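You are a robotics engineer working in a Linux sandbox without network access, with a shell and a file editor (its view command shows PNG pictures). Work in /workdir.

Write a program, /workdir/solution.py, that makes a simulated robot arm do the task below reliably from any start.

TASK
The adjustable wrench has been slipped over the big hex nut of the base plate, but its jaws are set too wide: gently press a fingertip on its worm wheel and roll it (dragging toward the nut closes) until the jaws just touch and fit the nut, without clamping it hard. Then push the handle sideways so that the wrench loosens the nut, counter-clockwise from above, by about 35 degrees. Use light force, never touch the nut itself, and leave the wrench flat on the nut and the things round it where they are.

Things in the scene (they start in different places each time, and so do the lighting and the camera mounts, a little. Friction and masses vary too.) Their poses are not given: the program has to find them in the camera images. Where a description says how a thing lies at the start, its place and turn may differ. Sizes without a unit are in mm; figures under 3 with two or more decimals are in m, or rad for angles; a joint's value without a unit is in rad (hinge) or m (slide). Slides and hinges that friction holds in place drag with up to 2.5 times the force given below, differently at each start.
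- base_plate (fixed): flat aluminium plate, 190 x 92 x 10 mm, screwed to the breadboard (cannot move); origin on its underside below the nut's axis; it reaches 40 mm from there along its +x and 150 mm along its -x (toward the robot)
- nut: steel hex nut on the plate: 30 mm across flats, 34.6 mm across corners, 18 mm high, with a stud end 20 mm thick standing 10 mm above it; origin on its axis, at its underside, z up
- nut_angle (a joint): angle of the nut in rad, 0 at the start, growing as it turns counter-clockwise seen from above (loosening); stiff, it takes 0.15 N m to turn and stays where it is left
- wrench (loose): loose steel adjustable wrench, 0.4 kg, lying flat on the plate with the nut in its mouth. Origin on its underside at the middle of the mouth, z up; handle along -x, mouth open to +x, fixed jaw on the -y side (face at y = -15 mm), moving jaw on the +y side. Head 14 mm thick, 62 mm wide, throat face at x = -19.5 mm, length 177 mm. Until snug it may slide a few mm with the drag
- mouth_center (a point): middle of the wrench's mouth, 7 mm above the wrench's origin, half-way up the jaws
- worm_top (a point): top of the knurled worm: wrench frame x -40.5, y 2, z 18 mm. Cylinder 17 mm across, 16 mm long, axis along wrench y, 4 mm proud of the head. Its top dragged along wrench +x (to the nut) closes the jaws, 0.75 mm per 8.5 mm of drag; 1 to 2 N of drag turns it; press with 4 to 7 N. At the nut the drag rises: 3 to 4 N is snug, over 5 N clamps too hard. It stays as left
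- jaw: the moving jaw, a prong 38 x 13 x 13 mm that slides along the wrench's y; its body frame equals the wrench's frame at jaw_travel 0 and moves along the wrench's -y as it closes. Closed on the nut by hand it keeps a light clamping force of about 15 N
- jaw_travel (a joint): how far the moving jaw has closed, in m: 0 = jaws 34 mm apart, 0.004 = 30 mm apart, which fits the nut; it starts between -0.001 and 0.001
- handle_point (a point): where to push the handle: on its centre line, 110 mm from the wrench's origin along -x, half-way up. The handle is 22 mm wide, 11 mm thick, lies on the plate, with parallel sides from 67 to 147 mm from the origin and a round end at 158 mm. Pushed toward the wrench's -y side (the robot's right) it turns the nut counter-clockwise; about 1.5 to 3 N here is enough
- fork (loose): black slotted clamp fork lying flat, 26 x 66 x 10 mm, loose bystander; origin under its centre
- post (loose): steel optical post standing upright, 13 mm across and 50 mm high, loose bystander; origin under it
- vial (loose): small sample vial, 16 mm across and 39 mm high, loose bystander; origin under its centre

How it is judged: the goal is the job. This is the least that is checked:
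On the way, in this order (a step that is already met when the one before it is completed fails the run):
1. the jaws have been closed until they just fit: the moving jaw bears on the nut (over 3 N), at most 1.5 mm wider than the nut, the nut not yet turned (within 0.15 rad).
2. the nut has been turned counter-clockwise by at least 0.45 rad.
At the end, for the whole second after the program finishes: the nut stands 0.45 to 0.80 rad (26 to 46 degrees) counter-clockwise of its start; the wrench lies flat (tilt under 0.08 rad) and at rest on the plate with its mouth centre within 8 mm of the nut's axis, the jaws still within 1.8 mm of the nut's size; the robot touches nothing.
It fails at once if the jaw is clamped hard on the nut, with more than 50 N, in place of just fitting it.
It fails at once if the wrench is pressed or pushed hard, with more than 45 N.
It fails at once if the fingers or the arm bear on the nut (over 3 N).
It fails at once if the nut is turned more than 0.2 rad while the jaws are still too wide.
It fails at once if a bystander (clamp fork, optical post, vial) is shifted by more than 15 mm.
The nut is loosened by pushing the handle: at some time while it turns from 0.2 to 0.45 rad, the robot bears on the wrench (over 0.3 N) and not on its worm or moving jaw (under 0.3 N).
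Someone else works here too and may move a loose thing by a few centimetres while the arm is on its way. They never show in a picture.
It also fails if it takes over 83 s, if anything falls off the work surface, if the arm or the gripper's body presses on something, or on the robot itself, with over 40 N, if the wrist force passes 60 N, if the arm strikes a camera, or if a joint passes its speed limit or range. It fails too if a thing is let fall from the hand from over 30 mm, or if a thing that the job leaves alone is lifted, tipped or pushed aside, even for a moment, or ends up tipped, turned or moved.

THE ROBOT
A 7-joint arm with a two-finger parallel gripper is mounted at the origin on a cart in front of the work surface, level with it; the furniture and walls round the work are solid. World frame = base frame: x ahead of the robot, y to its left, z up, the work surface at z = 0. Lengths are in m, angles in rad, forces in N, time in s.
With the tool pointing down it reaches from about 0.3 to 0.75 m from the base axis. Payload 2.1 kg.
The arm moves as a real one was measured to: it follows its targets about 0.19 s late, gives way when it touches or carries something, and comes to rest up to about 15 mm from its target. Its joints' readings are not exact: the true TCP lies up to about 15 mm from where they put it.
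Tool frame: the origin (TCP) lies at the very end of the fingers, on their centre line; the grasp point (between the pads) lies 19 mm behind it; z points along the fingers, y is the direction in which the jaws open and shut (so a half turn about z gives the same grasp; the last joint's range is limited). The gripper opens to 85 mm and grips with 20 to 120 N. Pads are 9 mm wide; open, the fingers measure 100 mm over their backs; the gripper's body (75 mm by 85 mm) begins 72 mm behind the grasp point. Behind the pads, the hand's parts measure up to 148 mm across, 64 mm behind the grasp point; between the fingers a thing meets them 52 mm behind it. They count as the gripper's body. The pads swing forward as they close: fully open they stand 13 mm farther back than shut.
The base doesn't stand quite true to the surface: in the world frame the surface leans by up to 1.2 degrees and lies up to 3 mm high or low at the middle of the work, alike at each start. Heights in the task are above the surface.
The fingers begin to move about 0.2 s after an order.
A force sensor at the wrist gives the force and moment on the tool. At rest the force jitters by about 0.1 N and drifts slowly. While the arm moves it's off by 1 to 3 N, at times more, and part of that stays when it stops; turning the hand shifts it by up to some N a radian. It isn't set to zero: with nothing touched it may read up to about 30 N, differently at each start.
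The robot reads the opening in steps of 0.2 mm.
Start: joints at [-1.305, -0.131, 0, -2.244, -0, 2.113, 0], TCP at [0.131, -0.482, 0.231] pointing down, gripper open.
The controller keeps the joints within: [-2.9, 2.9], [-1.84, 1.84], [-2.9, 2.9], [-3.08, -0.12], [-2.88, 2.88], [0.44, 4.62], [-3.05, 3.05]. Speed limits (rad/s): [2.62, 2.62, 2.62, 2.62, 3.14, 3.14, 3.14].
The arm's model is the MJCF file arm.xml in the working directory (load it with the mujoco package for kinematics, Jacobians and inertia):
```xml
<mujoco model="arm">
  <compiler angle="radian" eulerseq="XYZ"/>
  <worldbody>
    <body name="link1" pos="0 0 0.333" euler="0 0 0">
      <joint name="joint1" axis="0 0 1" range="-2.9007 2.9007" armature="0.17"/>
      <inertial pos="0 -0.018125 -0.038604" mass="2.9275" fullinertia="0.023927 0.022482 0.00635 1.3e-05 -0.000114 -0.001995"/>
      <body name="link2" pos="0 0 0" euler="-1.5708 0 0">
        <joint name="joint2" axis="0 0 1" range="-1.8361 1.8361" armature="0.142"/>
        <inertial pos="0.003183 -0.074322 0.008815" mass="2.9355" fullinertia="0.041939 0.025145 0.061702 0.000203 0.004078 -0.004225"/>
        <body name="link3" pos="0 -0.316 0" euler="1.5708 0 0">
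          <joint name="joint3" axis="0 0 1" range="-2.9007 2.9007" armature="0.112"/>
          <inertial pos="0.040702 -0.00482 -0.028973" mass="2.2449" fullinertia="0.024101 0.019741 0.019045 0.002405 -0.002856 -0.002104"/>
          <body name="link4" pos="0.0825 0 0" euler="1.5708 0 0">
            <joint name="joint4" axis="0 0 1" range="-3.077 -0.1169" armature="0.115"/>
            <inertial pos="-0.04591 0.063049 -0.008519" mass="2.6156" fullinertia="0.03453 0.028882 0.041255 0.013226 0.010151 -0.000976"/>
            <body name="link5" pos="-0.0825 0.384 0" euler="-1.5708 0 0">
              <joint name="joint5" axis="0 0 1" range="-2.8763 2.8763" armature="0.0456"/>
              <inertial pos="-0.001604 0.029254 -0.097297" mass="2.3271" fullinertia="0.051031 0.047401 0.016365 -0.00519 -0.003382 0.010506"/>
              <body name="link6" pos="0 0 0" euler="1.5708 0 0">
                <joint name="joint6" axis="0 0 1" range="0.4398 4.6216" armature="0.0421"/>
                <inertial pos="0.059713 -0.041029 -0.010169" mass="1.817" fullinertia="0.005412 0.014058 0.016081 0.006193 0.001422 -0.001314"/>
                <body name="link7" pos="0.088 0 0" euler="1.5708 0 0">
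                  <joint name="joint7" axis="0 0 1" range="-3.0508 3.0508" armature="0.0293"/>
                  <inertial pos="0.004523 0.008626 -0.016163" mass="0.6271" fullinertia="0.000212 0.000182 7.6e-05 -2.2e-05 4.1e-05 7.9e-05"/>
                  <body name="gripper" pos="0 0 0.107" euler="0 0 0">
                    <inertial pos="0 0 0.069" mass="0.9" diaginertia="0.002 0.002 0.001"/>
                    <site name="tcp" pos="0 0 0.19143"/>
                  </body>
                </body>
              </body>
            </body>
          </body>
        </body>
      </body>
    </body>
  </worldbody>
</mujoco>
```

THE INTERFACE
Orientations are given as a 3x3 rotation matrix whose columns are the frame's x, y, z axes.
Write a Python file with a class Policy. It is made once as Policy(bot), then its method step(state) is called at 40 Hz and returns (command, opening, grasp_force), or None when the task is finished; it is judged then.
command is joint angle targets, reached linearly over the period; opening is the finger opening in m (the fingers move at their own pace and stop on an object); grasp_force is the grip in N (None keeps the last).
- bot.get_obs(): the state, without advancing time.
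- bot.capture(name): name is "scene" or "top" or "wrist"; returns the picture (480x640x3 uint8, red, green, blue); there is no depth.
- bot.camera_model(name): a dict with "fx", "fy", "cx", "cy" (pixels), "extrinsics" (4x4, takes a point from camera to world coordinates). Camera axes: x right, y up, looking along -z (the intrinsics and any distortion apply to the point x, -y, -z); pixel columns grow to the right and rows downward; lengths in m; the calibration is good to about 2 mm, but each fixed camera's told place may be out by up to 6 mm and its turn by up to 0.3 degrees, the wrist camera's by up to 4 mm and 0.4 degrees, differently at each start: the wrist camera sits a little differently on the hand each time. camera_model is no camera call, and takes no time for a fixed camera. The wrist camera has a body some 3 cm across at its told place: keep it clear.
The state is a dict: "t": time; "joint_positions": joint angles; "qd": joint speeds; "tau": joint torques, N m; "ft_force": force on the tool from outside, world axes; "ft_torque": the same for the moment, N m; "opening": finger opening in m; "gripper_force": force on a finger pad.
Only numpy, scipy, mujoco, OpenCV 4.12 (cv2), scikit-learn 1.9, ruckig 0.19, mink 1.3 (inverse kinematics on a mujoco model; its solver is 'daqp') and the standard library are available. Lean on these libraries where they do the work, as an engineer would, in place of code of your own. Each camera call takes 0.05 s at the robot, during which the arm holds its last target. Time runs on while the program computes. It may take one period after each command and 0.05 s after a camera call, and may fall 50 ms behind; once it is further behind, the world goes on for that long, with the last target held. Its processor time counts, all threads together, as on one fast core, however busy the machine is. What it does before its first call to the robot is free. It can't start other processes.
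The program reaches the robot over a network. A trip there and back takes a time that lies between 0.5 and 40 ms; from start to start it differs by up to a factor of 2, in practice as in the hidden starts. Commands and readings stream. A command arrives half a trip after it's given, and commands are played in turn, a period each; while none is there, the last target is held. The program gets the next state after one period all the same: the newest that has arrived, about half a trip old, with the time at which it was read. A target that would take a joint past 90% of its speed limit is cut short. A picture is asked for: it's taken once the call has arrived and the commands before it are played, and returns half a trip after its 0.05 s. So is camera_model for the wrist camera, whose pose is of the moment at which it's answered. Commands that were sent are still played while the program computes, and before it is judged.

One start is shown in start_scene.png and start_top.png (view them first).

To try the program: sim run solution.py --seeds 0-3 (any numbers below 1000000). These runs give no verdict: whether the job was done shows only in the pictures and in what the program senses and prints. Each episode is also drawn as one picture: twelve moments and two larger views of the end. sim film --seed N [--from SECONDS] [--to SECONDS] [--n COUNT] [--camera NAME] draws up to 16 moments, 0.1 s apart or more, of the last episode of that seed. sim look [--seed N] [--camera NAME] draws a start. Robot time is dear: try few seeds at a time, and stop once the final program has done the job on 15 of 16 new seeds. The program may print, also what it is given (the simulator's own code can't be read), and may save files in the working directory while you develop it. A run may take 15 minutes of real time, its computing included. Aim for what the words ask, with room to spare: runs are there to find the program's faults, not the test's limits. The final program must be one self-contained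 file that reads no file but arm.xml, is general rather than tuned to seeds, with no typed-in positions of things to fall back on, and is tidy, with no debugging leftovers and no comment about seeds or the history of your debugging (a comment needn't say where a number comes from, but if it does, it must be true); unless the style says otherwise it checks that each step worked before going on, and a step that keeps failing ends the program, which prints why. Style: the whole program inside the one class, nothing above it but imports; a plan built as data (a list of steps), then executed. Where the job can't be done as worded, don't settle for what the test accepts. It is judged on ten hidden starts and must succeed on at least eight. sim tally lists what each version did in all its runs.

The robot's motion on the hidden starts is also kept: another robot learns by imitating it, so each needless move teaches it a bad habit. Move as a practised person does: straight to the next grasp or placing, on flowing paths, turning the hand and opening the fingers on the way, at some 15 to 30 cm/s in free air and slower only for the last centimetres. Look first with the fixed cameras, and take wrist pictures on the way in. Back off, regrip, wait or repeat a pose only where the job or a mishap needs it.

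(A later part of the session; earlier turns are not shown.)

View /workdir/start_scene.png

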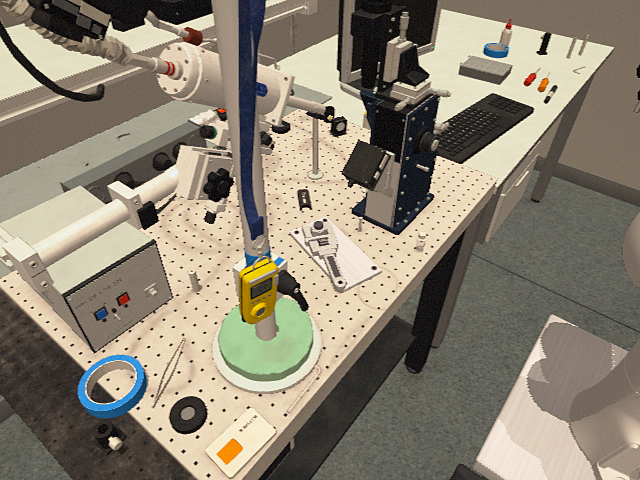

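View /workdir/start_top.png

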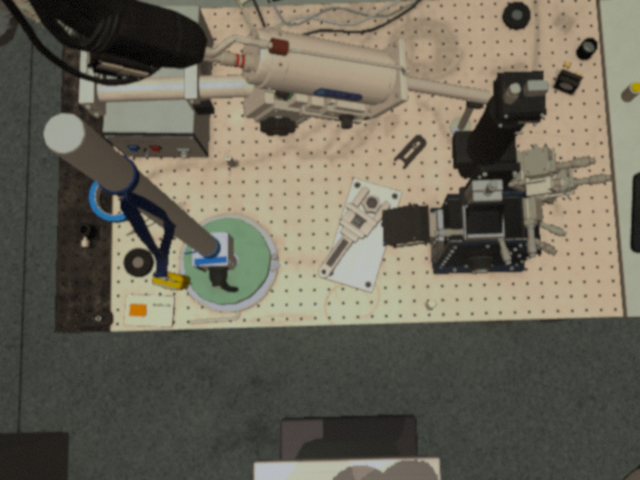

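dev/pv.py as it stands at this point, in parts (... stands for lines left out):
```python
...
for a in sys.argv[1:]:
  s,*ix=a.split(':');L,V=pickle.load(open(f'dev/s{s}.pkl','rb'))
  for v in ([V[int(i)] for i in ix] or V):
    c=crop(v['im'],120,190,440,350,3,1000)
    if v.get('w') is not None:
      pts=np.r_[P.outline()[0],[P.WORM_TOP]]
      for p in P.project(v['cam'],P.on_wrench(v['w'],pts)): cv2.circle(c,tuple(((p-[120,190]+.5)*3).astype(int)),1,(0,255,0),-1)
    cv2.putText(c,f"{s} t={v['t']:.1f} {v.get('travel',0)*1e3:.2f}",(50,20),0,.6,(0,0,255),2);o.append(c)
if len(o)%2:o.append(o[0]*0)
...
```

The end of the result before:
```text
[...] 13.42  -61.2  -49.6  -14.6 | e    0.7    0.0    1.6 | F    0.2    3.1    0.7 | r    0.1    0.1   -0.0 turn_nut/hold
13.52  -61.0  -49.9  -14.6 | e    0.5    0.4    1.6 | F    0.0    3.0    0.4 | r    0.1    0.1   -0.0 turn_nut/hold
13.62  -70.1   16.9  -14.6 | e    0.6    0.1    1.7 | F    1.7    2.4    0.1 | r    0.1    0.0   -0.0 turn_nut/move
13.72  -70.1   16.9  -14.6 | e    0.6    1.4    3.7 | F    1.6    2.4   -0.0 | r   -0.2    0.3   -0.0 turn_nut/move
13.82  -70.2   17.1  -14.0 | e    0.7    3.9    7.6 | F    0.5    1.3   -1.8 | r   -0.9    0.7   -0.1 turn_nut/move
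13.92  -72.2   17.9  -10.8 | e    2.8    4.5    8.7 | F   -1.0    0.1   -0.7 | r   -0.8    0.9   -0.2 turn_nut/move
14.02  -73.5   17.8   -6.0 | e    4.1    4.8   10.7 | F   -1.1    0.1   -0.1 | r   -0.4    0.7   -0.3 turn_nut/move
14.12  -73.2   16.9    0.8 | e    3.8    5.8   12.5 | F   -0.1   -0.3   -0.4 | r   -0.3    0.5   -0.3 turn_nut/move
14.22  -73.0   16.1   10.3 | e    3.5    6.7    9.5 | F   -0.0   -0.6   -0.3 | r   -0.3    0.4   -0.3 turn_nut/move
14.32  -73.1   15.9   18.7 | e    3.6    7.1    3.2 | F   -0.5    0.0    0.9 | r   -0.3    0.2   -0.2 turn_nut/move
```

```bash
cd /workdir; sed -i 's/120,190,440,350,3/110,185,480,345,2.5/; s/\[120,190\]+.5)\*3/[110,185]+.5)*2.5/' dev/pv.py; python dev/pv.py 0:1:2:3:4
```

View /workdir/dev/m.png

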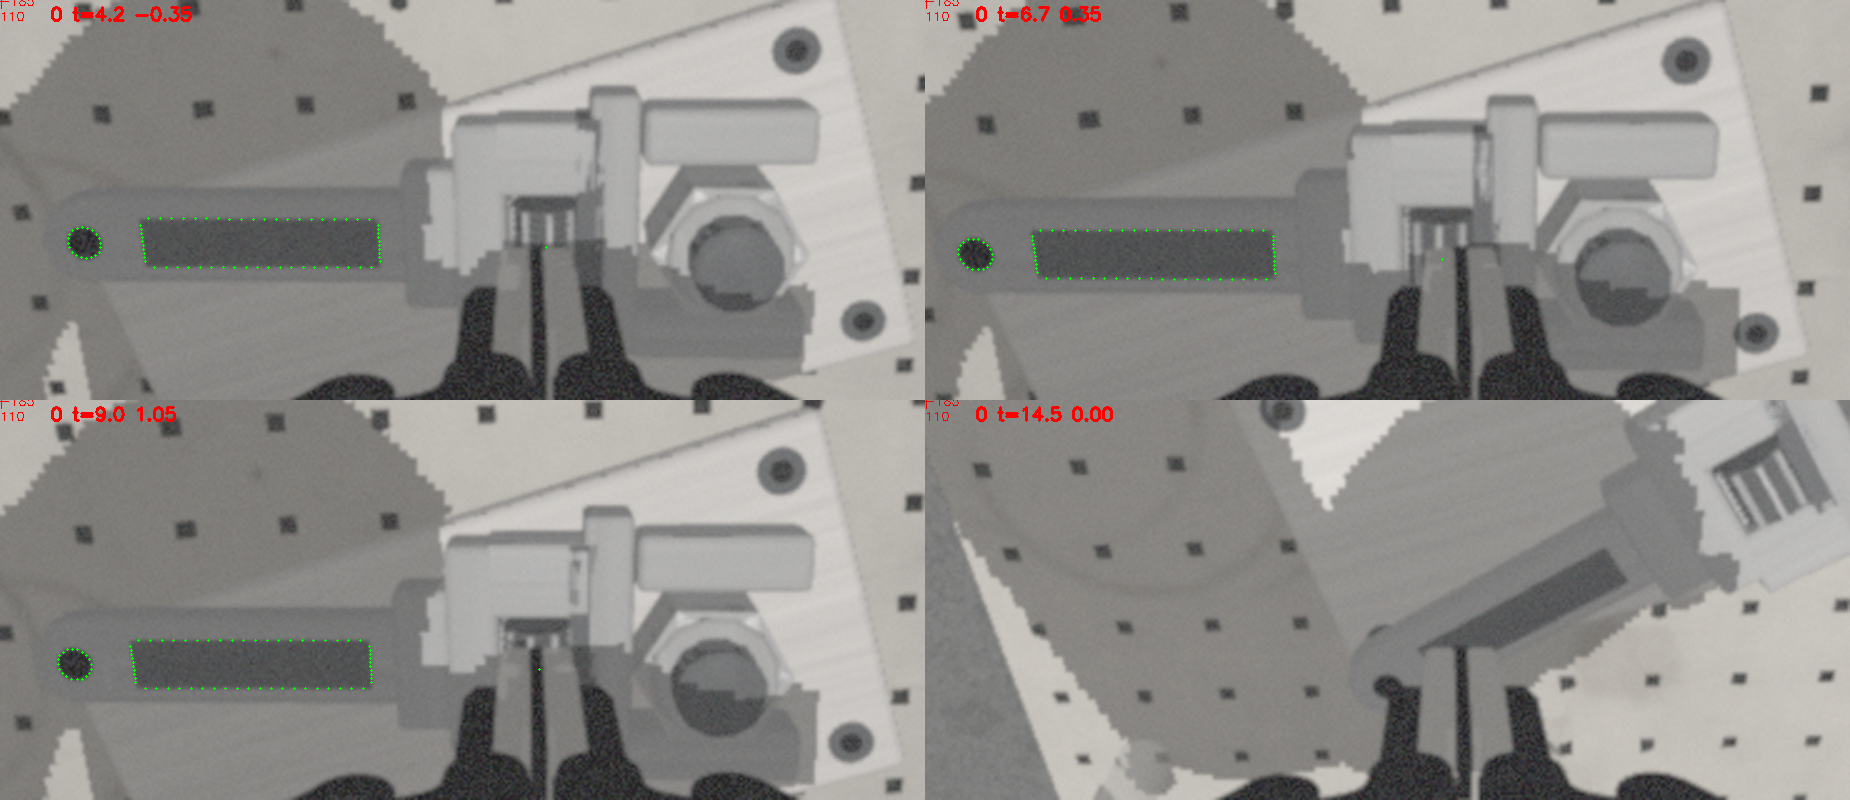

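```bash
cd /workdir; python - <<'E'
s=open('solution.py').read()
def cut(a,b,new):
    global s
    i=s.index(a);j=s.index(b,i);s=s[:i]+new+s[j:]
def rep(a,b):
    global s
    assert a in s,a
    s=s.replace(a,b)
cut('        for name, action in self.plan','    # ------','''        self.force_zero = self.state["ft_force"]
        for name, action in self.plan:
            try:
                for command in action():
                    yield command
                    if np.linalg.norm(self.force()) > self.FORCE_LIMIT:
                        raise self.Failure("the hand met too much resistance")
            except self.Failure as failure:
                print(f"Stopped, could not {name}: {failure}")
                self.restart_from_hand()
                yield from self.move(self.pose + [0, 0, 0.02, 0, 0], 0.08)
                return

''')
cut('    def reach_worm','    def over_worm','''    def reach_worm(self):
        above = self.over_worm(0.055)
        yield from self.move(np.r_[self.ENTRANCE, 0.7 * above[3], 0.0], 0.27, blend=0.10)
        yield from self.move(above, 0.25, blend=0.012)
        yield from self.look(afresh=True)
        yield from self.move(self.over_worm(0.012), 0.12, blend=0.001)
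        yield from self.look()

    def close_jaws(self):
        for _ in range(self.MAX_STROKES):
            yield from self.move(self.over_worm(self.HOP), 0.06, blend=0.0005)
            yield from self.touch_worm()
            stalled = yield from self.roll_worm()
            yield from self.look()
            self.restart_from_hand()
            if stalled and abs(self.travel - self.FIT_TRAVEL) < self.FIT_TOLERANCE:
                return
            if self.travel > self.FIT_TRAVEL + self.FIT_TOLERANCE + 0.01:
                raise self.Failure("the jaws close past the nut's size")
            yield from self.move(self.pose + [0, 0, self.HOP, 0, 0], 0.06, blend=0.0015)
        raise self.Failure("they do not come to fit the nut")

    def reach_handle(self):
        yield from self.move(self.pose + [0, 0, 0.010, 0, 0], 0.1, blend=0.007)
        yield from self.move(self.beside_handle(gap=0.008, height=0.026), 0.18, blend=0.012)

    def turn_nut(self):
        pivot, goal = self.wrench[:2], self.wrench[3] + self.TURN
        for _ in range(3):
            yield from self.move(self.beside_handle(gap=0.006), 0.08, blend=0.003)
            yield from self.push_handle(goal - self.wrench[3])
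            yield from self.move(self.beside_handle(gap=0.006), 0.08, blend=0.004)
            yield from self.move(self.beside_handle(gap=0.008, height=0.045), 0.15)
            yield from self.look()
            if np.linalg.norm(self.wrench[:2] - pivot) > 0.015:
                raise self.Failure("the wrench has come off the nut")
            if self.wrench[3] > goal + self.TURN_TOLERANCE:
                raise self.Failure("it has turned too far")
            if self.wrench[3] > goal - self.TURN_TOLERANCE:
                print(f"Done: the wrench has turned {np.degrees(self.wrench[3] - goal + self.TURN):.1f} degrees")
                return
        raise self.Failure("it does not turn far enough")

    # ---------------------------------------------------------------- work on the wrench

    def touch_worm(self):
        """Lowers the fingertips until they bear on the worm."""
        clear_of_worm = []
        for command in self.move(self.over_worm(-0.012), 0.016):
            yield command
            if len(clear_of_worm) < 8:
                clear_of_worm.append(self.state["ft_force"])
                self.force_zero = np.median(self.forces, axis=0)
            elif self.force()[2] > 2.0:
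                self.restart_from_hand()
                self.touch_offset = np.clip(self.tcp[2] - self.on_wrench(self.wrench, self.WORM_TOP)[2], -0.005, 0.005)
                return
        raise self.Failure("the fingertips do not meet the worm")

    def roll_worm(self):
        """Drags the worm toward the nut for one stroke; returns whether it stalled at the snug drag."""
        worm = self.on_wrench(self.wrench, self.WORM_TOP)
        along = -self.orientation(self.pose)[:, 1]
        up = np.cross(along, [-np.sin(self.wrench[3]), np.cos(self.wrench[3]), 0.0])
        places, drags = deque(maxlen=12), deque(maxlen=12)
        press, speed, stalled = self.PRESS, 0.0, False
        for tick in range(round(6.0 / self.DT)):
            places.append((self.tcp - worm) @ along)
            drags.append(-self.force() @ along)
            stalled = tick > 12 and np.mean(drags) > self.SNUG_DRAG and places[-1] - places[0] < 0.0003
            if stalled or places[-1] > self.HALF_STROKE - speed * self.DELAY:
                break
            if tick * self.DT > 2 * self.DELAY:
                press += 1.5 * (self.PRESS - self.force() @ up) * self.DT
            speed = min(0.012, speed + 0.1 * self.DT, 0.007 * (self.DRAG_LIMIT - drags[-1]))
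            self.pose[:3] += along * speed * self.DT
            yield self.servo(push=min(1.5, 0.3 * tick) * along - press * up)
        yield self.servo(push=1.5 * along - press * up)
        return stalled

    def push_handle(self, turn):
        """Sweeps the fingertips round the nut's axis, the lean changing evenly on the way."""
        start = self.pose - self.beside_handle()
        leans = self.pose[4], self.beside_handle(turn)[4]
        ticks = round((0.8 + turn / 0.4) / self.DT)
        for time in np.linspace(0, 1, ticks + 1)[1:]:
            share = time * time * (3 - 2 * time)
            self.pose = self.beside_handle(share * turn) + start * max(0.0, 1 - 3 * time) ** 2
            self.pose[4] = np.interp(share, (0, 1), leans)
            yield self.servo()
        for _ in range(round(self.DELAY / self.DT)):
            yield self.servo()
        self.restart_from_hand()
        self.trim = np.zeros(7)
        self.wrench = self.wrench + [0, 0, 0, turn]

    def look(self, afresh=False):
        """Updates the wrench's pose and the jaw's travel from a wrist picture."""
        for _ in range(3):
            view, guess = self.wrist_view(), self.wrench
            if afresh:
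                frames = [guess + [0, 0, z, yaw] for z, yaw in product((-0.012, 0, 0.012), (-0.06, 0, 0.06))]
                guess = self.search(view, frames, reach=0.05, up_to=self.INLAY_FRONT + 0.005)
            wrench = None if guess is None else self.fit(view, guess)
            if wrench is not None:
                self.wrench = wrench
                self.travel = self.jaw_travel(view)
                return
            afresh = True
            self.restart_from_hand()
            yield from self.move(self.pose + [0, 0, 0.015, 0, 0], 0.1)
        raise self.Failure("the wrist camera does not show the wrench clearly")

''')
rep('offset = [-self.HALF_STROKE, -lowest_edge, height]','offset = [-self.HALF_STROKE, -lowest_edge, height + self.touch_offset]')
cut('    def beside_handle','    def lean_at','''    def beside_handle(self, turn=0.0, gap=0.0, height=0.005):
        """The hand's pose a gap away from the handle's left side, once the wrench has made a turn."""
        wrench, yaw = self.wrench + [0, 0, 0, turn], self.pose[3]
        skew = wrench[3] - yaw
        side = self.HANDLE_SIDE + self.TIP_HALF @ np.abs([np.cos(skew), np.sin(skew)]) + gap
        spot = self.on_wrench(wrench, [self.HANDLE_X, side, 0.0])
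        return np.r_[spot + [0, 0, height + self.touch_offset], yaw, self.lean_at(spot)]

''')
cut('    def halt','    def servo','''    def restart_from_hand(self):
        """Lets the next motion start at rest from where the hand really is."""
        self.pose[:3] = self.tcp
        self.path_in.current_velocity = self.path_in.current_acceleration = np.zeros(5)
        self.joint_speed = None

''')
cut("        # The trim slowly","    # ------",'''        # In free air the trim slowly takes up the tool's remaining error.
        self.sent.append(np.r_[self.state["t"], joints])
        torque = inertia + damping @ speed + self.FRICTION_BIAS + self.FRICTION * self.slip
        if push is None:
            times, *history = np.transpose(self.sent)
            due = [np.interp(self.state["t"] - self.DELAY, times, joint) for joint in history]
            error = np.linalg.pinv(tip) @ tip @ (due - self.state["joint_positions"])
            gain = 2.0 / (1 + np.sum((tip[:3] @ self.state["qd"] / 0.04) ** 2))
            self.trim = np.clip(self.trim + gain * error * self.DT, -0.04, 0.04)
        else:
            torque += tip[:3].T @ push
        return joints + self.trim + np.linalg.solve(stiffness, torque)

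''')
rep('''        self.slip = np.clip(self.slip + np.clip((joints - before) / 0.0003, -0.7, 0.7), -1, 1)''','''        self.slip = np.clip(self.slip + np.clip((joints - before) / 0.0005, -0.7, 0.7), -1, 1)''')
cut('    def wrist_view','    def calibrate_mount','''    def wrist_view(self):
        """A wrist picture, with the camera's pose at the start of the call, when it was taken."""
        image = self.grey(self.bot.capture("wrist"))
        self.sense(self.bot.get_obs())
        if not self.mount_calibrated:
            self.calibrate_mount(image)
        hand = self.hand_frame(self.state["joint_positions"] - self.CAMERA_CALL * self.state["qd"])
        return image, {**self.wrist_camera, "extrinsics": hand @ self.mount}

''')
rep('''[camera["fx"], -camera["fy"]] * depth)\n''','''[camera["fx"], -camera["fy"]] * depth)\n        self.mount_calibrated = True\n''')
cut('    def sense','    @staticmethod','''    def sense(self, state):
        self.state = state
        self.forces.append(state["ft_force"])
        self.tcp = self.hand_frame(state["joint_positions"])[:3, 3]

    def force(self):
        return (self.forces[-1] + self.forces[-2]) / 2 - self.force_zero

    def hand_frame(self, joints):
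        self.sensed.update(joints)
        return self.sensed.get_transform_frame_to_world("tcp", "site").as_matrix()

''')
rep("self.sensed = mujoco.MjData(self.model)","self.sensed = mink.Configuration(self.model)")
rep("self.hand_frame())",'self.hand_frame(self.state["joint_positions"]))')
rep("self.tcp = self.tool = ","self.tcp = ")
rep('''        self.pose = np.r_[self.tcp, np.arctan2(-self.tool[1, 1], -self.tool[0, 1]), 0.0]''','''        ahead = -self.hand_frame(self.state["joint_positions"])[:2, 1]
        self.pose = np.r_[self.tcp, np.arctan2(ahead[1], ahead[0]), 0.0]''')
rep("        self.wrench = self.travel = self.snug_yaw = None\n","        self.mount_calibrated = False\n        self.wrench = self.travel = None\n        self.touch_offset = 0.0\n")
rep("deque(maxlen=6)","deque(maxlen=20)")
rep('''            ("turn the nut"''','''            ("reach the handle", self.reach_handle),\n            ("turn the nut"''')
rep("    SNUG_DRAG = 3.2\n","    SNUG_DRAG, DRAG_LIMIT = 3.3, 3.8\n    FORCE_LIMIT = 22.0\n    MAX_STROKES = 9\n    FIT_TOLERANCE = 0.0015\n")
rep("    TURN = np.radians(35)\n","    TURN, TURN_TOLERANCE = np.radians([35, 6])\n")
rep("    DT = 0.025\n","    DT = 0.025\n    CAMERA_CALL = 0.05\n")
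rep('''        clear_of_worm = []
        for command in self.move(self.over_worm(-0.012), 0.016):
            yield command
            if len(clear_of_worm) < 8:
                clear_of_worm.append(self.state["ft_force"])
''','''        for tick, command in enumerate(self.move(self.over_worm(-0.012), 0.016)):
            yield command
            if tick < 8:
''')
# occlusion-aware fit
rep('''            clear = slopes.max(axis=1) > 0.008
''','''            visible = self.unhidden(camera, pixels)
            clear = visible & (slopes.max(axis=1) > 0.008)
''')
rep('''                return (np.sum((drawn - edges) * outward, axis=1) - unknowns[4]) * clear''','''                gaps = np.sum((drawn - edges) * outward, axis=1) - unknowns[4]
                return np.r_[gaps * clear, (unknowns[2] - guess[2]) / 0.005]''')
cut("        sides, back, front, hole =","    def jaw_travel",'''        agree = clear & (abs(result.fun[:-1]) < 0.8)
        marks = np.split(np.arange(len(agree)), [40, 50, 60])
        self.dbg = [agree[mark].sum() for mark in marks]
        if agree.sum() < 24 or any(agree[mark].sum() < 0.5 * visible[mark].sum() - 1 for mark in marks):
            return None
        return wrench

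    def unhidden(self, camera, pixels):
        """Which pixels of a wrist picture lie outside the wedge that the hand fills."""
        right, below = (pixels - self.project({**camera, "extrinsics": self.mount}, self.SEAM_END)).T
        return below < np.clip(0.7 * (abs(right) - 18), 0, 45) - 3

''')
rep('''            across, down = np.float32(outward.T[:, :, None, None])''','''            across, down = np.float32(outward.T * visible)[:, :, None, None]''')
rep('''            pixels += self.outline_pixels(camera, guess)[0].mean(axis=0) - pixels.mean(axis=0)''','''            pixels += expected.mean(axis=0) - pixels.mean(axis=0)''')
rep('''        best, placed = -np.inf, None\n''','''        expected = self.outline_pixels(camera, guess)[0]\n        visible = self.unhidden(camera, expected)\n        best, placed = -np.inf, None\n''')
rep('''        end = np.array([-self.TIP_HALF[0], 0.0, 0.0])
        expected = self.project(camera, end)''','''        expected = self.project(camera, self.SEAM_END)''')
rep("3] - end)","3] - self.SEAM_END)")
rep("0.0075])\n","0.0075])\n    SEAM_END = np.array([-0.0045, 0.0, 0.0])\n")
open('solution.py','w').write(s)
E
sed -i "s/tool=s.tool/tool=s.hand_frame(s.state['joint_positions'])[:3,:3]/" dev/tail.py; bash dev/go.sh 0; python dev/show.py 0 3.3 99 4
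```

```text
seed 0: ran (20.51 s, 0.13 s of it while the program computed)
  peaks (forces smoothed over 0.04 s; joint_speed as a share of its limit): {'wrist_N': 7.0, 'joint_speed': 0.36}
    Done: the wrench has turned 34.2 degrees
seed 0 drawn, picture: /workdir/pics/film_5_0.png
1 run
3.37 [ 0.621  -0.0117  0.0187 -0.031 ] -4.9999999999992325e-05 [-0.0774  0.0019 -0.1705]
3.96 [ 0.6207 -0.0111  0.0177 -0.0295] -0.0001499999999999926 [-0.0774  0.0019 -0.1705]
6.70 [ 0.6228 -0.0114  0.0179 -0.0315] 0.0007000000000000096 [-0.0774  0.0019 -0.1705]
9.19 [ 0.6225 -0.0112  0.0177 -0.0286] 0.0022000000000000136 [-0.0774  0.0019 -0.1705]
12.01 [ 0.6226 -0.0114  0.0178 -0.0305] 0.003250000000000016 [-0.0774  0.0019 -0.1705]
14.55 [ 0.6229 -0.0109  0.0179 -0.0288] 0.003650000000000017 [-0.0774  0.0019 -0.1705]
19.14 [ 0.6233 -0.0096  0.0179  0.5689] 0.0037000000000000175 [-0.0774  0.0019 -0.1705]
 3.42  -15.0    7.6   53.9 | e    7.2   -1.9   -6.2 | F   -0.2   -0.2    0.2 | r   -0.0   -0.0    0.1 reach_worm/move
 3.52  -10.3    5.1   47.7 | e    4.4   -0.7   -7.6 | F    0.9    0.2   -0.7 | r   -0.0    0.1    0.1 reach_worm/move
 3.62   -8.9    4.4   42.3 | e    2.9   -1.1  -12.7 | F   -0.3   -0.1   -0.3 | r   -0.0    0.2    0.2 reach_worm/move
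 3.72   -8.5    4.0   33.8 | e    2.3   -1.9  -14.2 | F   -0.1   -0.1    0.4 | r   -0.0    0.1    0.3 reach_worm/move
 3.82   -8.8    3.0   23.2 | e    2.5   -2.1   -9.6 | F    1.1    0.2   -0.5 | r   -0.0    0.1    0.3 reach_worm/move
 3.98   -8.9    0.2   13.9 | e    2.8   -0.8   -0.9 | F   -0.3    0.1   -0.4 | r   -0.0    0.1    0.2 close_jaws/move
 4.08   -8.6   -0.8   13.7 | e    2.4    0.3   -0.8 | F    0.2   -0.3    0.1 | r   -0.0    0.1    0.0 close_jaws/move
 4.18   -8.5   -0.8   13.6 | e    2.2    0.5   -3.4 | F    0.1   -0.2    0.1 | r   -0.0    0.1    0.0 close_jaws/move
 4.28   -8.4   -0.9   12.0 | e    2.1    0.7   -5.9 | F    0.2   -0.0    0.4 | r   -0.0    0.1   -0.0 close_jaws/move
 4.38   -8.3   -0.9    7.7 | e    1.9    0.8   -3.6 | F   -0.6    0.4   -0.4 | r   -0.0    0.1   -0.0 e_jaws/touch_worm/move
 4.48   -8.3   -0.9    4.4 | e    1.9    0.8   -0.4 | F   -0.1    0.2   -0.8 | r   -0.0    0.1   -0.0 e_jaws/touch_worm/move
 4.58   -8.2   -0.8    4.0 | e    1.8    0.8   -1.4 | F    0.2   -0.0    0.2 | r   -0.0    0.1   -0.0 e_jaws/touch_worm/move
 4.68   -8.1   -0.7    3.2 | e    1.6    0.6   -2.2 | F   -0.3   -0.6    0.6 | r   -0.0    0.0   -0.0 e_jaws/touch_worm/move
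 4.78   -7.9   -0.5    1.8 | e    0.1   -0.0    0.0 | F   -1.4   -0.6    4.3 | r   -0.0    0.0    0.0 close_jaws/roll_worm
 4.88   -7.8   -0.5    1.8 | e    0.8   -0.0   -0.0 | F   -1.5   -0.4    4.2 | r   -0.0   -0.0    0.0 close_jaws/roll_worm
 4.98   -7.7   -0.5    1.6 | e    1.9   -0.1    0.2 | F   -2.1   -0.3    6.3 | r   -0.0   -0.0    0.0 close_jaws/roll_worm
 5.08   -6.7   -0.5    1.7 | e    2.1   -0.1    0.0 | F   -1.7   -0.2    5.0 | r   -0.0    0.0    0.0 close_jaws/roll_worm
 5.18   -5.5   -0.4    1.7 | e    1.9   -0.1    0.0 | F   -2.9   -0.5    6.3 | r   -0.0    0.1    0.0 close_jaws/roll_worm
 5.28   -5.5   -0.5    1.8 | e    2.6   -0.1   -0.0 | F   -2.5   -0.5    5.8 | r   -0.0    0.3    0.0 close_jaws/roll_worm
 5.38   -5.5   -0.4    1.8 | e    3.2   -0.1    0.0 | F   -3.1   -0.4    6.3 | r   -0.0    0.3    0.0 close_jaws/roll_worm
 5.48   -5.4   -0.4    1.8 | e    3.5   -0.1   -0.0 | F   -3.2   -0.6    6.2 | r   -0.0    0.4    0.0 close_jaws/roll_worm
 5.58   -5.4   -0.4    1.8 | e    3.9   -0.1   -0.1 | F   -3.3   -0.7    6.1 | r   -0.0    0.4    0.0 close_jaws/roll_worm
 5.68   -5.1   -0.4    1.9 | e    4.0   -0.1   -0.1 | F   -3.1   -0.6    6.4 | r   -0.0    0.4    0.0 close_jaws/roll_worm
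 5.78   -4.6   -0.4    2.1 | e    4.1   -0.1   -0.3 | F   -2.9   -1.0    5.9 | r   -0.0    0.4    0.0 close_jaws/roll_worm
 5.88   -3.6   -0.4    2.2 | e    3.8   -0.1   -0.4 | F   -2.6   -0.9    5.9 | r   -0.0    0.3    0.0 close_jaws/roll_worm
 5.98   -2.3   -0.5    2.3 | e    3.5   -0.1   -0.5 | F   -2.2   -0.6    5.6 | r   -0.0    0.3    0.0 close_jaws/roll_worm
 6.08   -0.8   -0.5    2.3 | e    3.0   -0.1   -0.5 | F   -2.3   -0.3    5.4 | r   -0.0    0.2    0.0 close_jaws/roll_worm
 6.18    0.7   -0.5    2.3 | e    2.6   -0.0   -0.5 | F   -2.4   -0.6    5.8 | r   -0.0    0.2   -0.0 close_jaws/roll_worm
 6.28    1.9   -0.5    2.4 | e    2.3   -0.0   -0.6 | F   -2.7   -0.7    5.4 | r   -0.0    0.1   -0.0 close_jaws/roll_worm
 6.38    2.9   -0.5    2.3 | e    2.3   -0.1   -0.6 | F   -2.1   -0.6    5.3 | r   -0.0    0.1   -0.0 close_jaws/roll_worm
 6.48    3.9   -0.5    2.3 | e    2.3   -0.1   -0.5 | F   -2.5   -0.7    5.6 | r   -0.0    0.1   -0.0 close_jaws/roll_worm
 6.58    5.1   -0.5    2.3 | e    2.0   -0.0   -0.5 | F   -2.2   -0.8    5.6 | r   -0.0    0.1   -0.0 close_jaws/roll_worm
 6.75    4.3   -0.3    2.0 | e   -0.2    0.0    0.3 | F   -1.5   -0.5    5.2 | r   -0.0    0.1   -0.0 close_jaws/move
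 6.85    4.5   -0.3    2.3 | e   -0.4    0.0    2.2 | F   -1.0   -0.5    1.6 | r   -0.0    0.1   -0.0 close_jaws/move
 6.95    5.3   -0.3    3.5 | e   -1.4    0.1    2.5 | F   -0.2   -0.0    0.2 | r   -0.0    0.0    0.0 close_jaws/move
 7.05    5.5   -0.3    5.3 | e   -4.6    0.1    0.7 | F    0.0   -0.3    0.5 | r   -0.0   -0.0    0.0 close_jaws/move
 7.15    3.5   -0.3    5.3 | e   -7.2    0.2    0.6 | F    0.7    0.6    0.6 | r   -0.0    0.1    0.1 close_jaws/move
 7.25   -1.5   -0.4    4.9 | e   -4.8    0.3    0.9 | F   -0.3    0.3   -0.5 | r   -0.0    0.1    0.1 e_jaws/touch_worm/move
 7.35   -5.4   -0.1    4.8 | e   -1.1    0.1   -0.1 | F   -0.1   -0.2    0.1 | r   -0.0    0.0    0.1 e_jaws/touch_worm/move
 7.45   -6.1    0.1    4.6 | e   -0.4   -0.2   -1.4 | F    0.2    0.0   -0.0 | r   -0.0    0.0    0.1 e_jaws/touch_worm/move
 7.55   -6.4    0.3    3.7 | e   -0.1   -0.3   -2.1 | F    0.3   -0.0   -0.1 | r   -0.0   -0.0    0.1 e_jaws/touch_worm/move
 7.65   -6.7    0.3    2.6 | e    0.2   -0.3   -2.6 | F   -0.1   -0.3   -0.2 | r   -0.0   -0.0    0.1 e_jaws/touch_worm/move
 7.75   -6.6    0.3    1.9 | e    0.2   -0.0   -0.0 | F   -1.5    0.0    3.3 | r   -0.0   -0.1    0.1 close_jaws/roll_worm
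 7.85   -6.8    0.3    1.8 | e    1.4    0.0    0.1 | F   -0.5    0.0    4.8 | r   -0.0   -0.0    0.0 close_jaws/roll_worm
 7.95   -6.6    0.3    1.8 | e    2.4   -0.0    0.1 | F   -1.9   -0.0    5.2 | r   -0.0   -0.0    0.0 close_jaws/roll_worm
 8.05   -6.4    0.3    1.8 | e    3.3   -0.0    0.1 | F   -2.2   -0.1    5.1 | r   -0.0    0.1    0.0 close_jaws/roll_worm
 8.15   -5.8    0.3    1.9 | e    3.9   -0.0    0.0 | F   -2.5   -0.5    5.4 | r   -0.0    0.2    0.0 close_jaws/roll_worm
 8.25   -4.8    0.3    2.0 | e    3.9   -0.0   -0.1 | F   -2.0   -0.8    5.4 | r   -0.0    0.2    0.0 close_jaws/roll_worm
 8.35   -3.6    0.3    2.0 | e    3.9   -0.0   -0.1 | F   -2.5   -1.0    5.9 | r   -0.0    0.1    0.0 close_jaws/roll_worm
 8.45   -2.3    0.3    2.0 | e    3.7   -0.0   -0.1 | F   -2.4   -0.7    5.6 | r   -0.0    0.1    0.0 close_jaws/roll_worm
 8.55   -1.1    0.3    2.0 | e    3.6   -0.0   -0.1 | F   -2.1   -0.7    5.4 | r   -0.0    0.1    0.0 close_jaws/roll_worm
 8.65   -0.0    0.3    2.1 | e    3.8   -0.0   -0.2 | F   -2.1   -1.3    5.1 | r   -0.0    0.1    0.0 close_jaws/roll_worm
 8.75    1.1    0.3    2.1 | e    3.8    0.0   -0.1 | F   -1.8   -0.6    5.2 | r   -0.0    0.1    0.0 close_jaws/roll_worm
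 8.85    2.3    0.2    2.1 | e    3.8    0.0   -0.1 | F   -2.3   -0.5    5.0 | r   -0.0    0.1    0.0 close_jaws/roll_worm
 8.95    3.5    0.3    2.1 | e    3.6    0.0   -0.1 | F   -2.6   -0.9    5.3 | r   -0.0    0.1    0.0 close_jaws/roll_worm
 9.05    4.7    0.2    2.0 | e    3.6    0.0   -0.1 | F   -2.2   -1.1    5.5 | r   -0.0    0.1    0.0 close_jaws/roll_worm
 9.22    7.0    0.1    2.2 | e   -0.2   -0.0    0.1 | F   -0.7   -1.1    5.0 | r   -0.0    0.1    0.0 close_jaws/move
 9.32    7.2    0.1    2.3 | e   -0.4   -0.0    1.7 | F   -1.5   -0.8    3.6 | r   -0.0    0.1    0.0 close_jaws/move
 9.42    7.7    0.1    3.2 | e   -1.0    0.0    2.8 | F   -0.1   -0.1   -0.4 | r   -0.0    0.0    0.0 close_jaws/move
 9.52    8.2    0.1    5.4 | e   -3.6   -0.0    0.8 | F   -0.2   -0.1   -0.2 | r   -0.0   -0.1   -0.0 close_jaws/move
 9.62    7.0    0.1    6.0 | e   -7.6   -0.1    0.1 | F    1.6   -0.3    0.1 | r   -0.0   -0.0   -0.1 close_jaws/move
 9.72    1.5    0.1    5.5 | e   -6.8   -0.1    0.5 | F   -0.4   -0.5   -0.7 | r   -0.0    0.0   -0.1 close_jaws/move
 9.82   -4.5   -0.0    5.2 | e   -2.0    0.0    0.6 | F   -0.1    0.1   -0.5 | r   -0.0    0.0   -0.1 e_jaws/touch_worm/move
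 9.92   -6.9   -0.1    5.3 | e    0.4    0.0   -0.7 | F   -0.2    0.3   -0.1 | r   -0.0   -0.0   -0.1 e_jaws/touch_worm/move
10.02   -7.1   -0.1    4.9 | e    0.6    0.1   -2.0 | F   -0.1    0.2    0.1 | r   -0.0   -0.0   -0.1 e_jaws/touch_worm/move
10.12   -7.4   -0.1    4.0 | e    0.9    0.0   -2.7 | F    0.5    0.1   -0.0 | r   -0.0   -0.1   -0.1 e_jaws/touch_worm/move
10.22   -7.5   -0.1    2.8 | e    1.0    0.0   -3.1 | F   -0.2    0.2    0.1 | r   -0.0   -0.1   -0.0 e_jaws/touch_worm/move
10.32   -7.3   -0.1    1.9 | e    0.2   -0.0    0.0 | F   -1.5   -0.2    4.1 | r   -0.0   -0.1   -0.0 close_jaws/roll_worm
10.42   -7.5   -0.1    1.8 | e    1.4    0.0    0.1 | F   -1.0    0.1    5.4 | r   -0.0   -0.1   -0.0 close_jaws/roll_worm
10.52   -7.3   -0.1    1.8 | e    2.4   -0.0    0.1 | F   -1.9    0.0    5.4 | r   -0.0   -0.1   -0.0 close_jaws/roll_worm
10.62   -7.2   -0.1    1.8 | e    3.4    0.0    0.1 | F   -2.3   -0.3    5.8 | r   -0.0    0.1   -0.0 close_jaws/roll_worm
10.72   -7.1   -0.1    1.9 | e    4.2    0.0    0.1 | F   -2.7   -0.4    6.1 | r   -0.0    0.2   -0.0 close_jaws/roll_worm
10.82   -7.0   -0.1    1.9 | e    4.7    0.0    0.0 | F   -3.0   -0.6    5.8 | r   -0.0    0.3   -0.0 close_jaws/roll_worm
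10.92   -6.6   -0.1    2.0 | e    5.1    0.0   -0.1 | F   -2.5   -0.6    5.8 | r   -0.0    0.4   -0.0 close_jaws/roll_worm
11.02   -5.9   -0.1    2.1 | e    5.2    0.0   -0.2 | F   -2.5   -0.7    5.8 | r   -0.0    0.3   -0.0 close_jaws/roll_worm
11.12   -4.7   -0.1    2.3 | e    4.9   -0.0   -0.3 | F   -2.6   -0.9    5.2 | r   -0.0    0.3   -0.0 close_jaws/roll_worm
11.22   -3.2   -0.1    2.3 | e    4.2    0.0   -0.3 | F   -2.7   -0.2    4.8 | r   -0.0    0.2   -0.0 close_jaws/roll_worm
11.32   -1.9   -0.1    2.3 | e    4.0    0.0   -0.3 | F   -2.4   -0.9    5.2 | r   -0.0    0.1   -0.0 close_jaws/roll_worm
11.42   -0.6   -0.1    2.3 | e    3.7    0.1   -0.4 | F   -2.2   -1.0    5.2 | r   -0.0    0.1   -0.0 close_jaws/roll_worm
11.52    0.5   -0.1    2.3 | e    3.8    0.0   -0.4 | F   -2.2   -0.6    5.1 | r   -0.0    0.1   -0.0 close_jaws/roll_worm
11.62    1.6   -0.1    2.3 | e    3.8    0.1   -0.4 | F   -2.2   -0.7    5.3 | r   -0.0    0.1   -0.0 close_jaws/roll_worm
11.72    2.9   -0.1    2.3 | e    3.7    0.1   -0.4 | F   -2.1   -0.8    5.5 | r   -0.0    0.1   -0.0 close_jaws/roll_worm
11.82    4.0   -0.1    2.3 | e    3.8    0.1   -0.4 | F   -2.0   -0.8    5.4 | r   -0.0    0.1   -0.0 close_jaws/roll_worm
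11.92    5.3   -0.1    2.3 | e    3.4    0.1   -0.4 | F   -1.4   -0.7    5.6 | r   -0.0    0.1   -0.0 close_jaws/roll_worm
12.08    6.4    0.0    2.1 | e   -0.2   -0.0    0.7 | F   -1.0   -0.3    5.0 | r   -0.0    0.1   -0.0 close_jaws/move
12.18    6.6    0.0    2.5 | e   -0.5   -0.0    2.6 | F   -0.3    0.0    0.3 | r   -0.0    0.1   -0.0 close_jaws/move
12.28    7.2    0.0    4.2 | e   -1.7    0.0    1.9 | F    0.0    0.3   -0.3 | r   -0.0   -0.0    0.0 close_jaws/move
12.38    7.5    0.0    5.9 | e   -5.9   -0.0    0.1 | F    0.6    0.5    0.4 | r   -0.0   -0.1    0.0 close_jaws/move
12.48    3.9   -0.0    5.7 | e   -7.5   -0.0    0.3 | F    0.3    0.8    0.2 | r   -0.0    0.0    0.1 close_jaws/move
12.58   -2.2   -0.1    5.2 | e   -4.1    0.1    0.7 | F   -0.1    0.6   -0.2 | r   -0.0    0.0    0.1 close_jaws/move
12.68   -6.5   -0.2    5.1 | e   -0.0    0.1    0.2 | F   -0.8   -0.6   -0.3 | r   -0.0   -0.0    0.1 e_jaws/touch_worm/move
12.78   -7.1   -0.2    5.2 | e    0.6    0.2   -1.4 | F    0.1   -0.3   -0.0 | r   -0.0   -0.0    0.1 e_jaws/touch_worm/move
12.88   -7.4   -0.2    4.5 | e    0.9    0.2   -2.3 | F   -0.1   -0.3   -0.0 | r   -0.0   -0.1    0.1 e_jaws/touch_worm/move
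12.98   -7.5   -0.2    3.4 | e    1.0    0.2   -2.9 | F    0.0   -0.6    0.1 | r   -0.0   -0.1    0.1 e_jaws/touch_worm/move
13.08   -7.5   -0.2    2.1 | e    1.0    0.2   -3.2 | F    0.3   -0.3    1.3 | r   -0.0   -0.1    0.1 e_jaws/touch_worm/move
13.18   -7.4   -0.2    1.8 | e    0.6   -0.0    0.0 | F   -1.5   -0.2    4.2 | r   -0.0   -0.1    0.1 close_jaws/roll_worm
13.28   -7.6   -0.2    1.6 | e    2.0   -0.0    0.3 | F   -1.1   -0.5    6.1 | r   -0.0   -0.1    0.0 close_jaws/roll_worm
13.38   -7.3   -0.2    1.7 | e    2.9   -0.0    0.1 | F   -2.3   -0.5    5.1 | r   -0.0    0.0    0.0 close_jaws/roll_worm
13.48   -7.2   -0.2    1.8 | e    3.5    0.0    0.1 | F   -3.1   -0.4    5.6 | r   -0.0    0.2    0.0 close_jaws/roll_worm
13.58   -7.2   -0.2    1.8 | e    4.2   -0.0    0.1 | F   -2.9   -0.6    5.6 | r   -0.0    0.3    0.0 close_jaws/roll_worm
13.68   -7.1   -0.2    1.8 | e    4.7   -0.0    0.1 | F   -3.0   -0.7    5.8 | r   -0.0    0.3    0.0 close_jaws/roll_worm
13.78   -6.8   -0.2    1.9 | e    4.8   -0.0    0.0 | F   -3.1   -0.8    5.8 | r   -0.0    0.3    0.0 close_jaws/roll_worm
13.88   -6.4   -0.2    2.0 | e    4.8   -0.0   -0.1 | F   -3.2   -1.0    5.5 | r   -0.0    0.3    0.0 close_jaws/roll_worm
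13.98   -5.8   -0.2    2.1 | e    4.6   -0.0   -0.2 | F   -3.1   -0.7    5.9 | r   -0.0    0.3    0.0 close_jaws/roll_worm
14.08   -5.1   -0.2    2.1 | e    4.5   -0.1   -0.2 | F   -2.9   -0.5    5.8 | r   -0.0    0.3    0.0 close_jaws/roll_worm
14.18   -4.4   -0.1    2.1 | e    4.4   -0.1   -0.3 | F   -2.8   -0.1    5.5 | r   -0.0    0.3    0.0 close_jaws/roll_worm
14.28   -4.2   -0.1    2.2 | e    4.5   -0.1   -0.3 | F   -3.5   -0.2    5.6 | r   -0.0    0.3    0.0 close_jaws/roll_worm
14.38   -4.2   -0.2    2.2 | e    4.9   -0.1   -0.3 | F   -3.3   -0.4    5.5 | r   -0.0    0.4    0.0 close_jaws/roll_worm
14.48   -4.4   -0.6    2.0 | e    0.0    0.0    0.0 | F   -3.6   -0.3    5.8 | r   -0.0    0.4    0.0 reach_handle/move
14.65   -4.5   -0.6    2.0 | e    0.0   -0.0    1.3 | F   -3.4   -0.5    5.7 | r   -0.0    0.4    0.0 reach_handle/move
14.75   -4.2   -0.6    2.7 | e   -0.3    0.1    4.7 | F   -0.3   -0.5   -0.6 | r   -0.0    0.4    0.0 reach_handle/move
14.85   -2.5   -0.6    6.3 | e   -4.2    1.9    4.9 | F   -0.4   -0.5   -0.8 | r   -0.0    0.1    0.0 reach_handle/move
14.95   -2.5    0.2   10.8 | e  -11.2    4.5    1.0 | F    0.8   -1.3    0.2 | r   -0.0   -0.2    0.0 reach_handle/move
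15.05  -10.3    3.4   11.7 | e  -15.3    4.6   -0.2 | F    0.2   -1.0    0.7 | r   -0.0    0.0    0.0 reach_handle/move
15.15  -21.8    7.0   10.7 | e  -18.7    4.2    0.5 | F   -0.4    0.4   -0.4 | r   -0.0   -0.1    0.0 reach_handle/move
15.25  -36.9   10.5    9.8 | e  -17.6    3.9    1.0 | F    0.2    0.2   -0.5 | r   -0.0   -0.1    0.0 reach_handle/move
15.35  -51.6   13.7    9.4 | e  -12.5    3.9    0.9 | F   -0.2   -1.0   -1.0 | r   -0.0   -0.1    0.0 turn_nut/move
15.45  -62.4   17.0    9.4 | e   -6.3    2.3   -1.5 | F   -0.3    0.2    0.5 | r   -0.0   -0.1    0.0 turn_nut/move
15.55  -68.2   19.2    8.4 | e   -1.3    0.1   -7.0 | F   -0.9   -0.6    0.3 | r   -0.0   -0.2    0.0 turn_nut/move
15.65  -69.8   19.2    3.7 | e    0.4    0.2   -9.7 | F    0.6   -1.3   -0.0 | r   -0.0   -0.2    0.0 turn_nut/move
15.75  -70.2   19.2   -3.5 | e    0.7   -0.6   -5.6 | F    0.8   -0.6   -0.5 | r    0.0   -0.2    0.0 turn_nut/push_handle
15.85  -70.4   19.0   -8.7 | e    0.8   -2.4   -1.0 | F   -0.5    0.1   -1.5 | r    0.2   -0.2   -0.0 turn_nut/push_handle
15.95  -70.5   17.8   -9.3 | e    0.8   -3.6   -0.8 | F   -0.1    0.1   -0.3 | r    0.5   -0.2   -0.0 turn_nut/push_handle
16.05  -70.5   15.8   -9.4 | e    0.5   -4.3   -1.1 | F   -0.2    0.6   -0.1 | r    0.7   -0.2   -0.1 turn_nut/push_handle
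16.15  -70.5   14.7   -9.4 | e    0.3   -6.3   -1.3 | F   -0.3    2.3    0.1 | r    1.0   -0.2   -0.0 turn_nut/push_handle
16.25  -70.6   13.3   -9.5 | e    0.2   -8.2   -1.4 | F   -0.5    2.0    0.8 | r    1.2   -0.2    0.0 turn_nut/push_handle
16.35  -70.7   11.3   -9.6 | e    0.1   -9.7   -1.5 | F   -1.1    2.2    1.5 | r    1.3   -0.2    0.1 turn_nut/push_handle
16.45  -70.8    8.4   -9.7 | e    0.0  -10.4   -1.4 | F   -2.1    2.3    2.0 | r    1.4   -0.2    0.1 turn_nut/push_handle
16.55  -71.0    4.5   -9.8 | e    0.3  -10.3   -1.3 | F   -0.8    2.8    1.6 | r    1.5   -0.2    0.1 turn_nut/push_handle
16.65  -71.0    0.1   -9.8 | e    0.5   -9.8   -1.4 | F   -0.2    2.3    0.8 | r    1.5   -0.2    0.1 turn_nut/push_handle
16.75  -70.7   -4.7   -9.8 | e    0.4   -9.0   -1.4 | F   -0.5    2.5    0.6 | r    1.5   -0.2    0.1 turn_nut/push_handle
16.85  -70.1   -9.5   -9.9 | e    0.4   -8.3   -1.2 | F   -0.1    2.1    1.2 | r    1.5   -0.1    0.1 turn_nut/push_handle
16.95  -69.5  -13.9   -9.9 | e    0.4   -8.0   -1.2 | F   -0.2    1.7    0.6 | r    1.5   -0.1    0.1 turn_nut/push_handle
17.05  -68.7  -18.1   -9.9 | e    0.4   -7.8   -1.2 | F    0.1    1.9    1.3 | r    1.5   -0.1    0.1 turn_nut/push_handle
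17.15  -67.8  -22.2  -10.0 | e    0.4   -7.6   -1.2 | F   -0.5    2.8    1.4 | r    1.5   -0.1    0.1 turn_nut/push_handle
17.25  -66.8  -26.2  -10.0 | e    0.3   -7.4   -1.2 | F   -0.5    2.3    1.1 | r    1.4   -0.1    0.1 turn_nut/push_handle
17.35  -65.6  -30.0  -10.0 | e    0.2   -7.1   -1.2 | F   -0.1    2.3    0.3 | r    1.3   -0.2    0.1 turn_nut/push_handle
17.45  -64.4  -33.6  -10.0 | e    0.1   -6.6   -1.2 | F   -0.3    2.4    0.5 | r    1.2   -0.2    0.1 turn_nut/push_handle
17.55  -63.1  -36.9   -9.9 | e   -0.2   -6.1   -1.2 | F    0.1    3.1    0.1 | r    1.1   -0.2    0.1 turn_nut/push_handle
17.65  -61.9  -39.8  -10.0 | e   -0.4   -5.6   -1.2 | F    0.2    3.2    0.5 | r    1.0   -0.2    0.1 turn_nut/push_handle
17.75  -60.8  -42.3  -10.0 | e   -0.7   -4.9   -1.2 | F   -0.0    2.9    0.9 | r    0.8   -0.2    0.1 turn_nut/push_handle
17.85  -59.9  -44.3   -9.9 | e   -1.1   -4.2   -1.2 | F    0.4    3.4    0.8 | r    0.7   -0.3    0.1 turn_nut/push_handle
17.95  -59.3  -46.0  -10.0 | e   -1.3   -3.4   -1.1 | F    0.1    3.6    1.3 | r    0.5   -0.3    0.1 turn_nut/push_handle
18.05  -59.1  -47.2  -10.3 | e   -1.4   -2.3   -0.8 | F    0.2    2.8    1.3 | r    0.2   -0.2    0.1 turn_nut/push_handle
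18.15  -59.4  -47.9  -10.7 | e   -1.1   -1.6   -0.5 | F    0.1    2.8    0.9 | r    0.1   -0.2    0.1 turn_nut/push_handle
18.25  -68.2   17.5  -10.9 | e    0.2    0.6    0.2 | F    1.4    2.2    0.9 | r   -0.1   -0.0    0.1 turn_nut/move
18.35  -68.0   17.7  -11.0 | e   -0.6    2.6    0.1 | F    0.4    0.9    0.3 | r   -0.7    0.4    0.1 turn_nut/move
18.45  -68.8   19.9  -11.0 | e   -0.5    2.1    1.1 | F   -0.4   -0.1   -0.3 | r   -0.9    0.6    0.1 turn_nut/move
18.55  -70.1   22.6  -10.1 | e    0.8   -0.2    5.6 | F   -0.8    0.2   -0.3 | r   -0.4    0.4    0.1 turn_nut/move
18.65  -69.7   23.1   -5.5 | e    0.4   -0.1   10.9 | F   -0.2    0.3   -1.9 | r   -0.2    0.1    0.1 turn_nut/move
18.75  -70.2   23.2    3.7 | e    0.8    0.4   12.7 | F   -0.5   -0.7   -0.1 | r   -0.2    0.1    0.1 turn_nut/move
18.85  -70.2   23.3   15.4 | e    0.8    0.8    9.5 | F   -0.2    0.7   -0.5 | r   -0.2    0.1    0.1 turn_nut/move
18.95  -70.2   23.8   25.1 | e    0.8    0.9    3.3 | F    0.2    0.1    0.1 | r   -0.3    0.1    0.1 turn_nut/move
19.05  -70.5   24.7   29.8 | e    1.0    0.3   -0.9 | F   -0.4   -0.6    0.5 | r   -0.2    0.1    0.1 turn_nut/move
```

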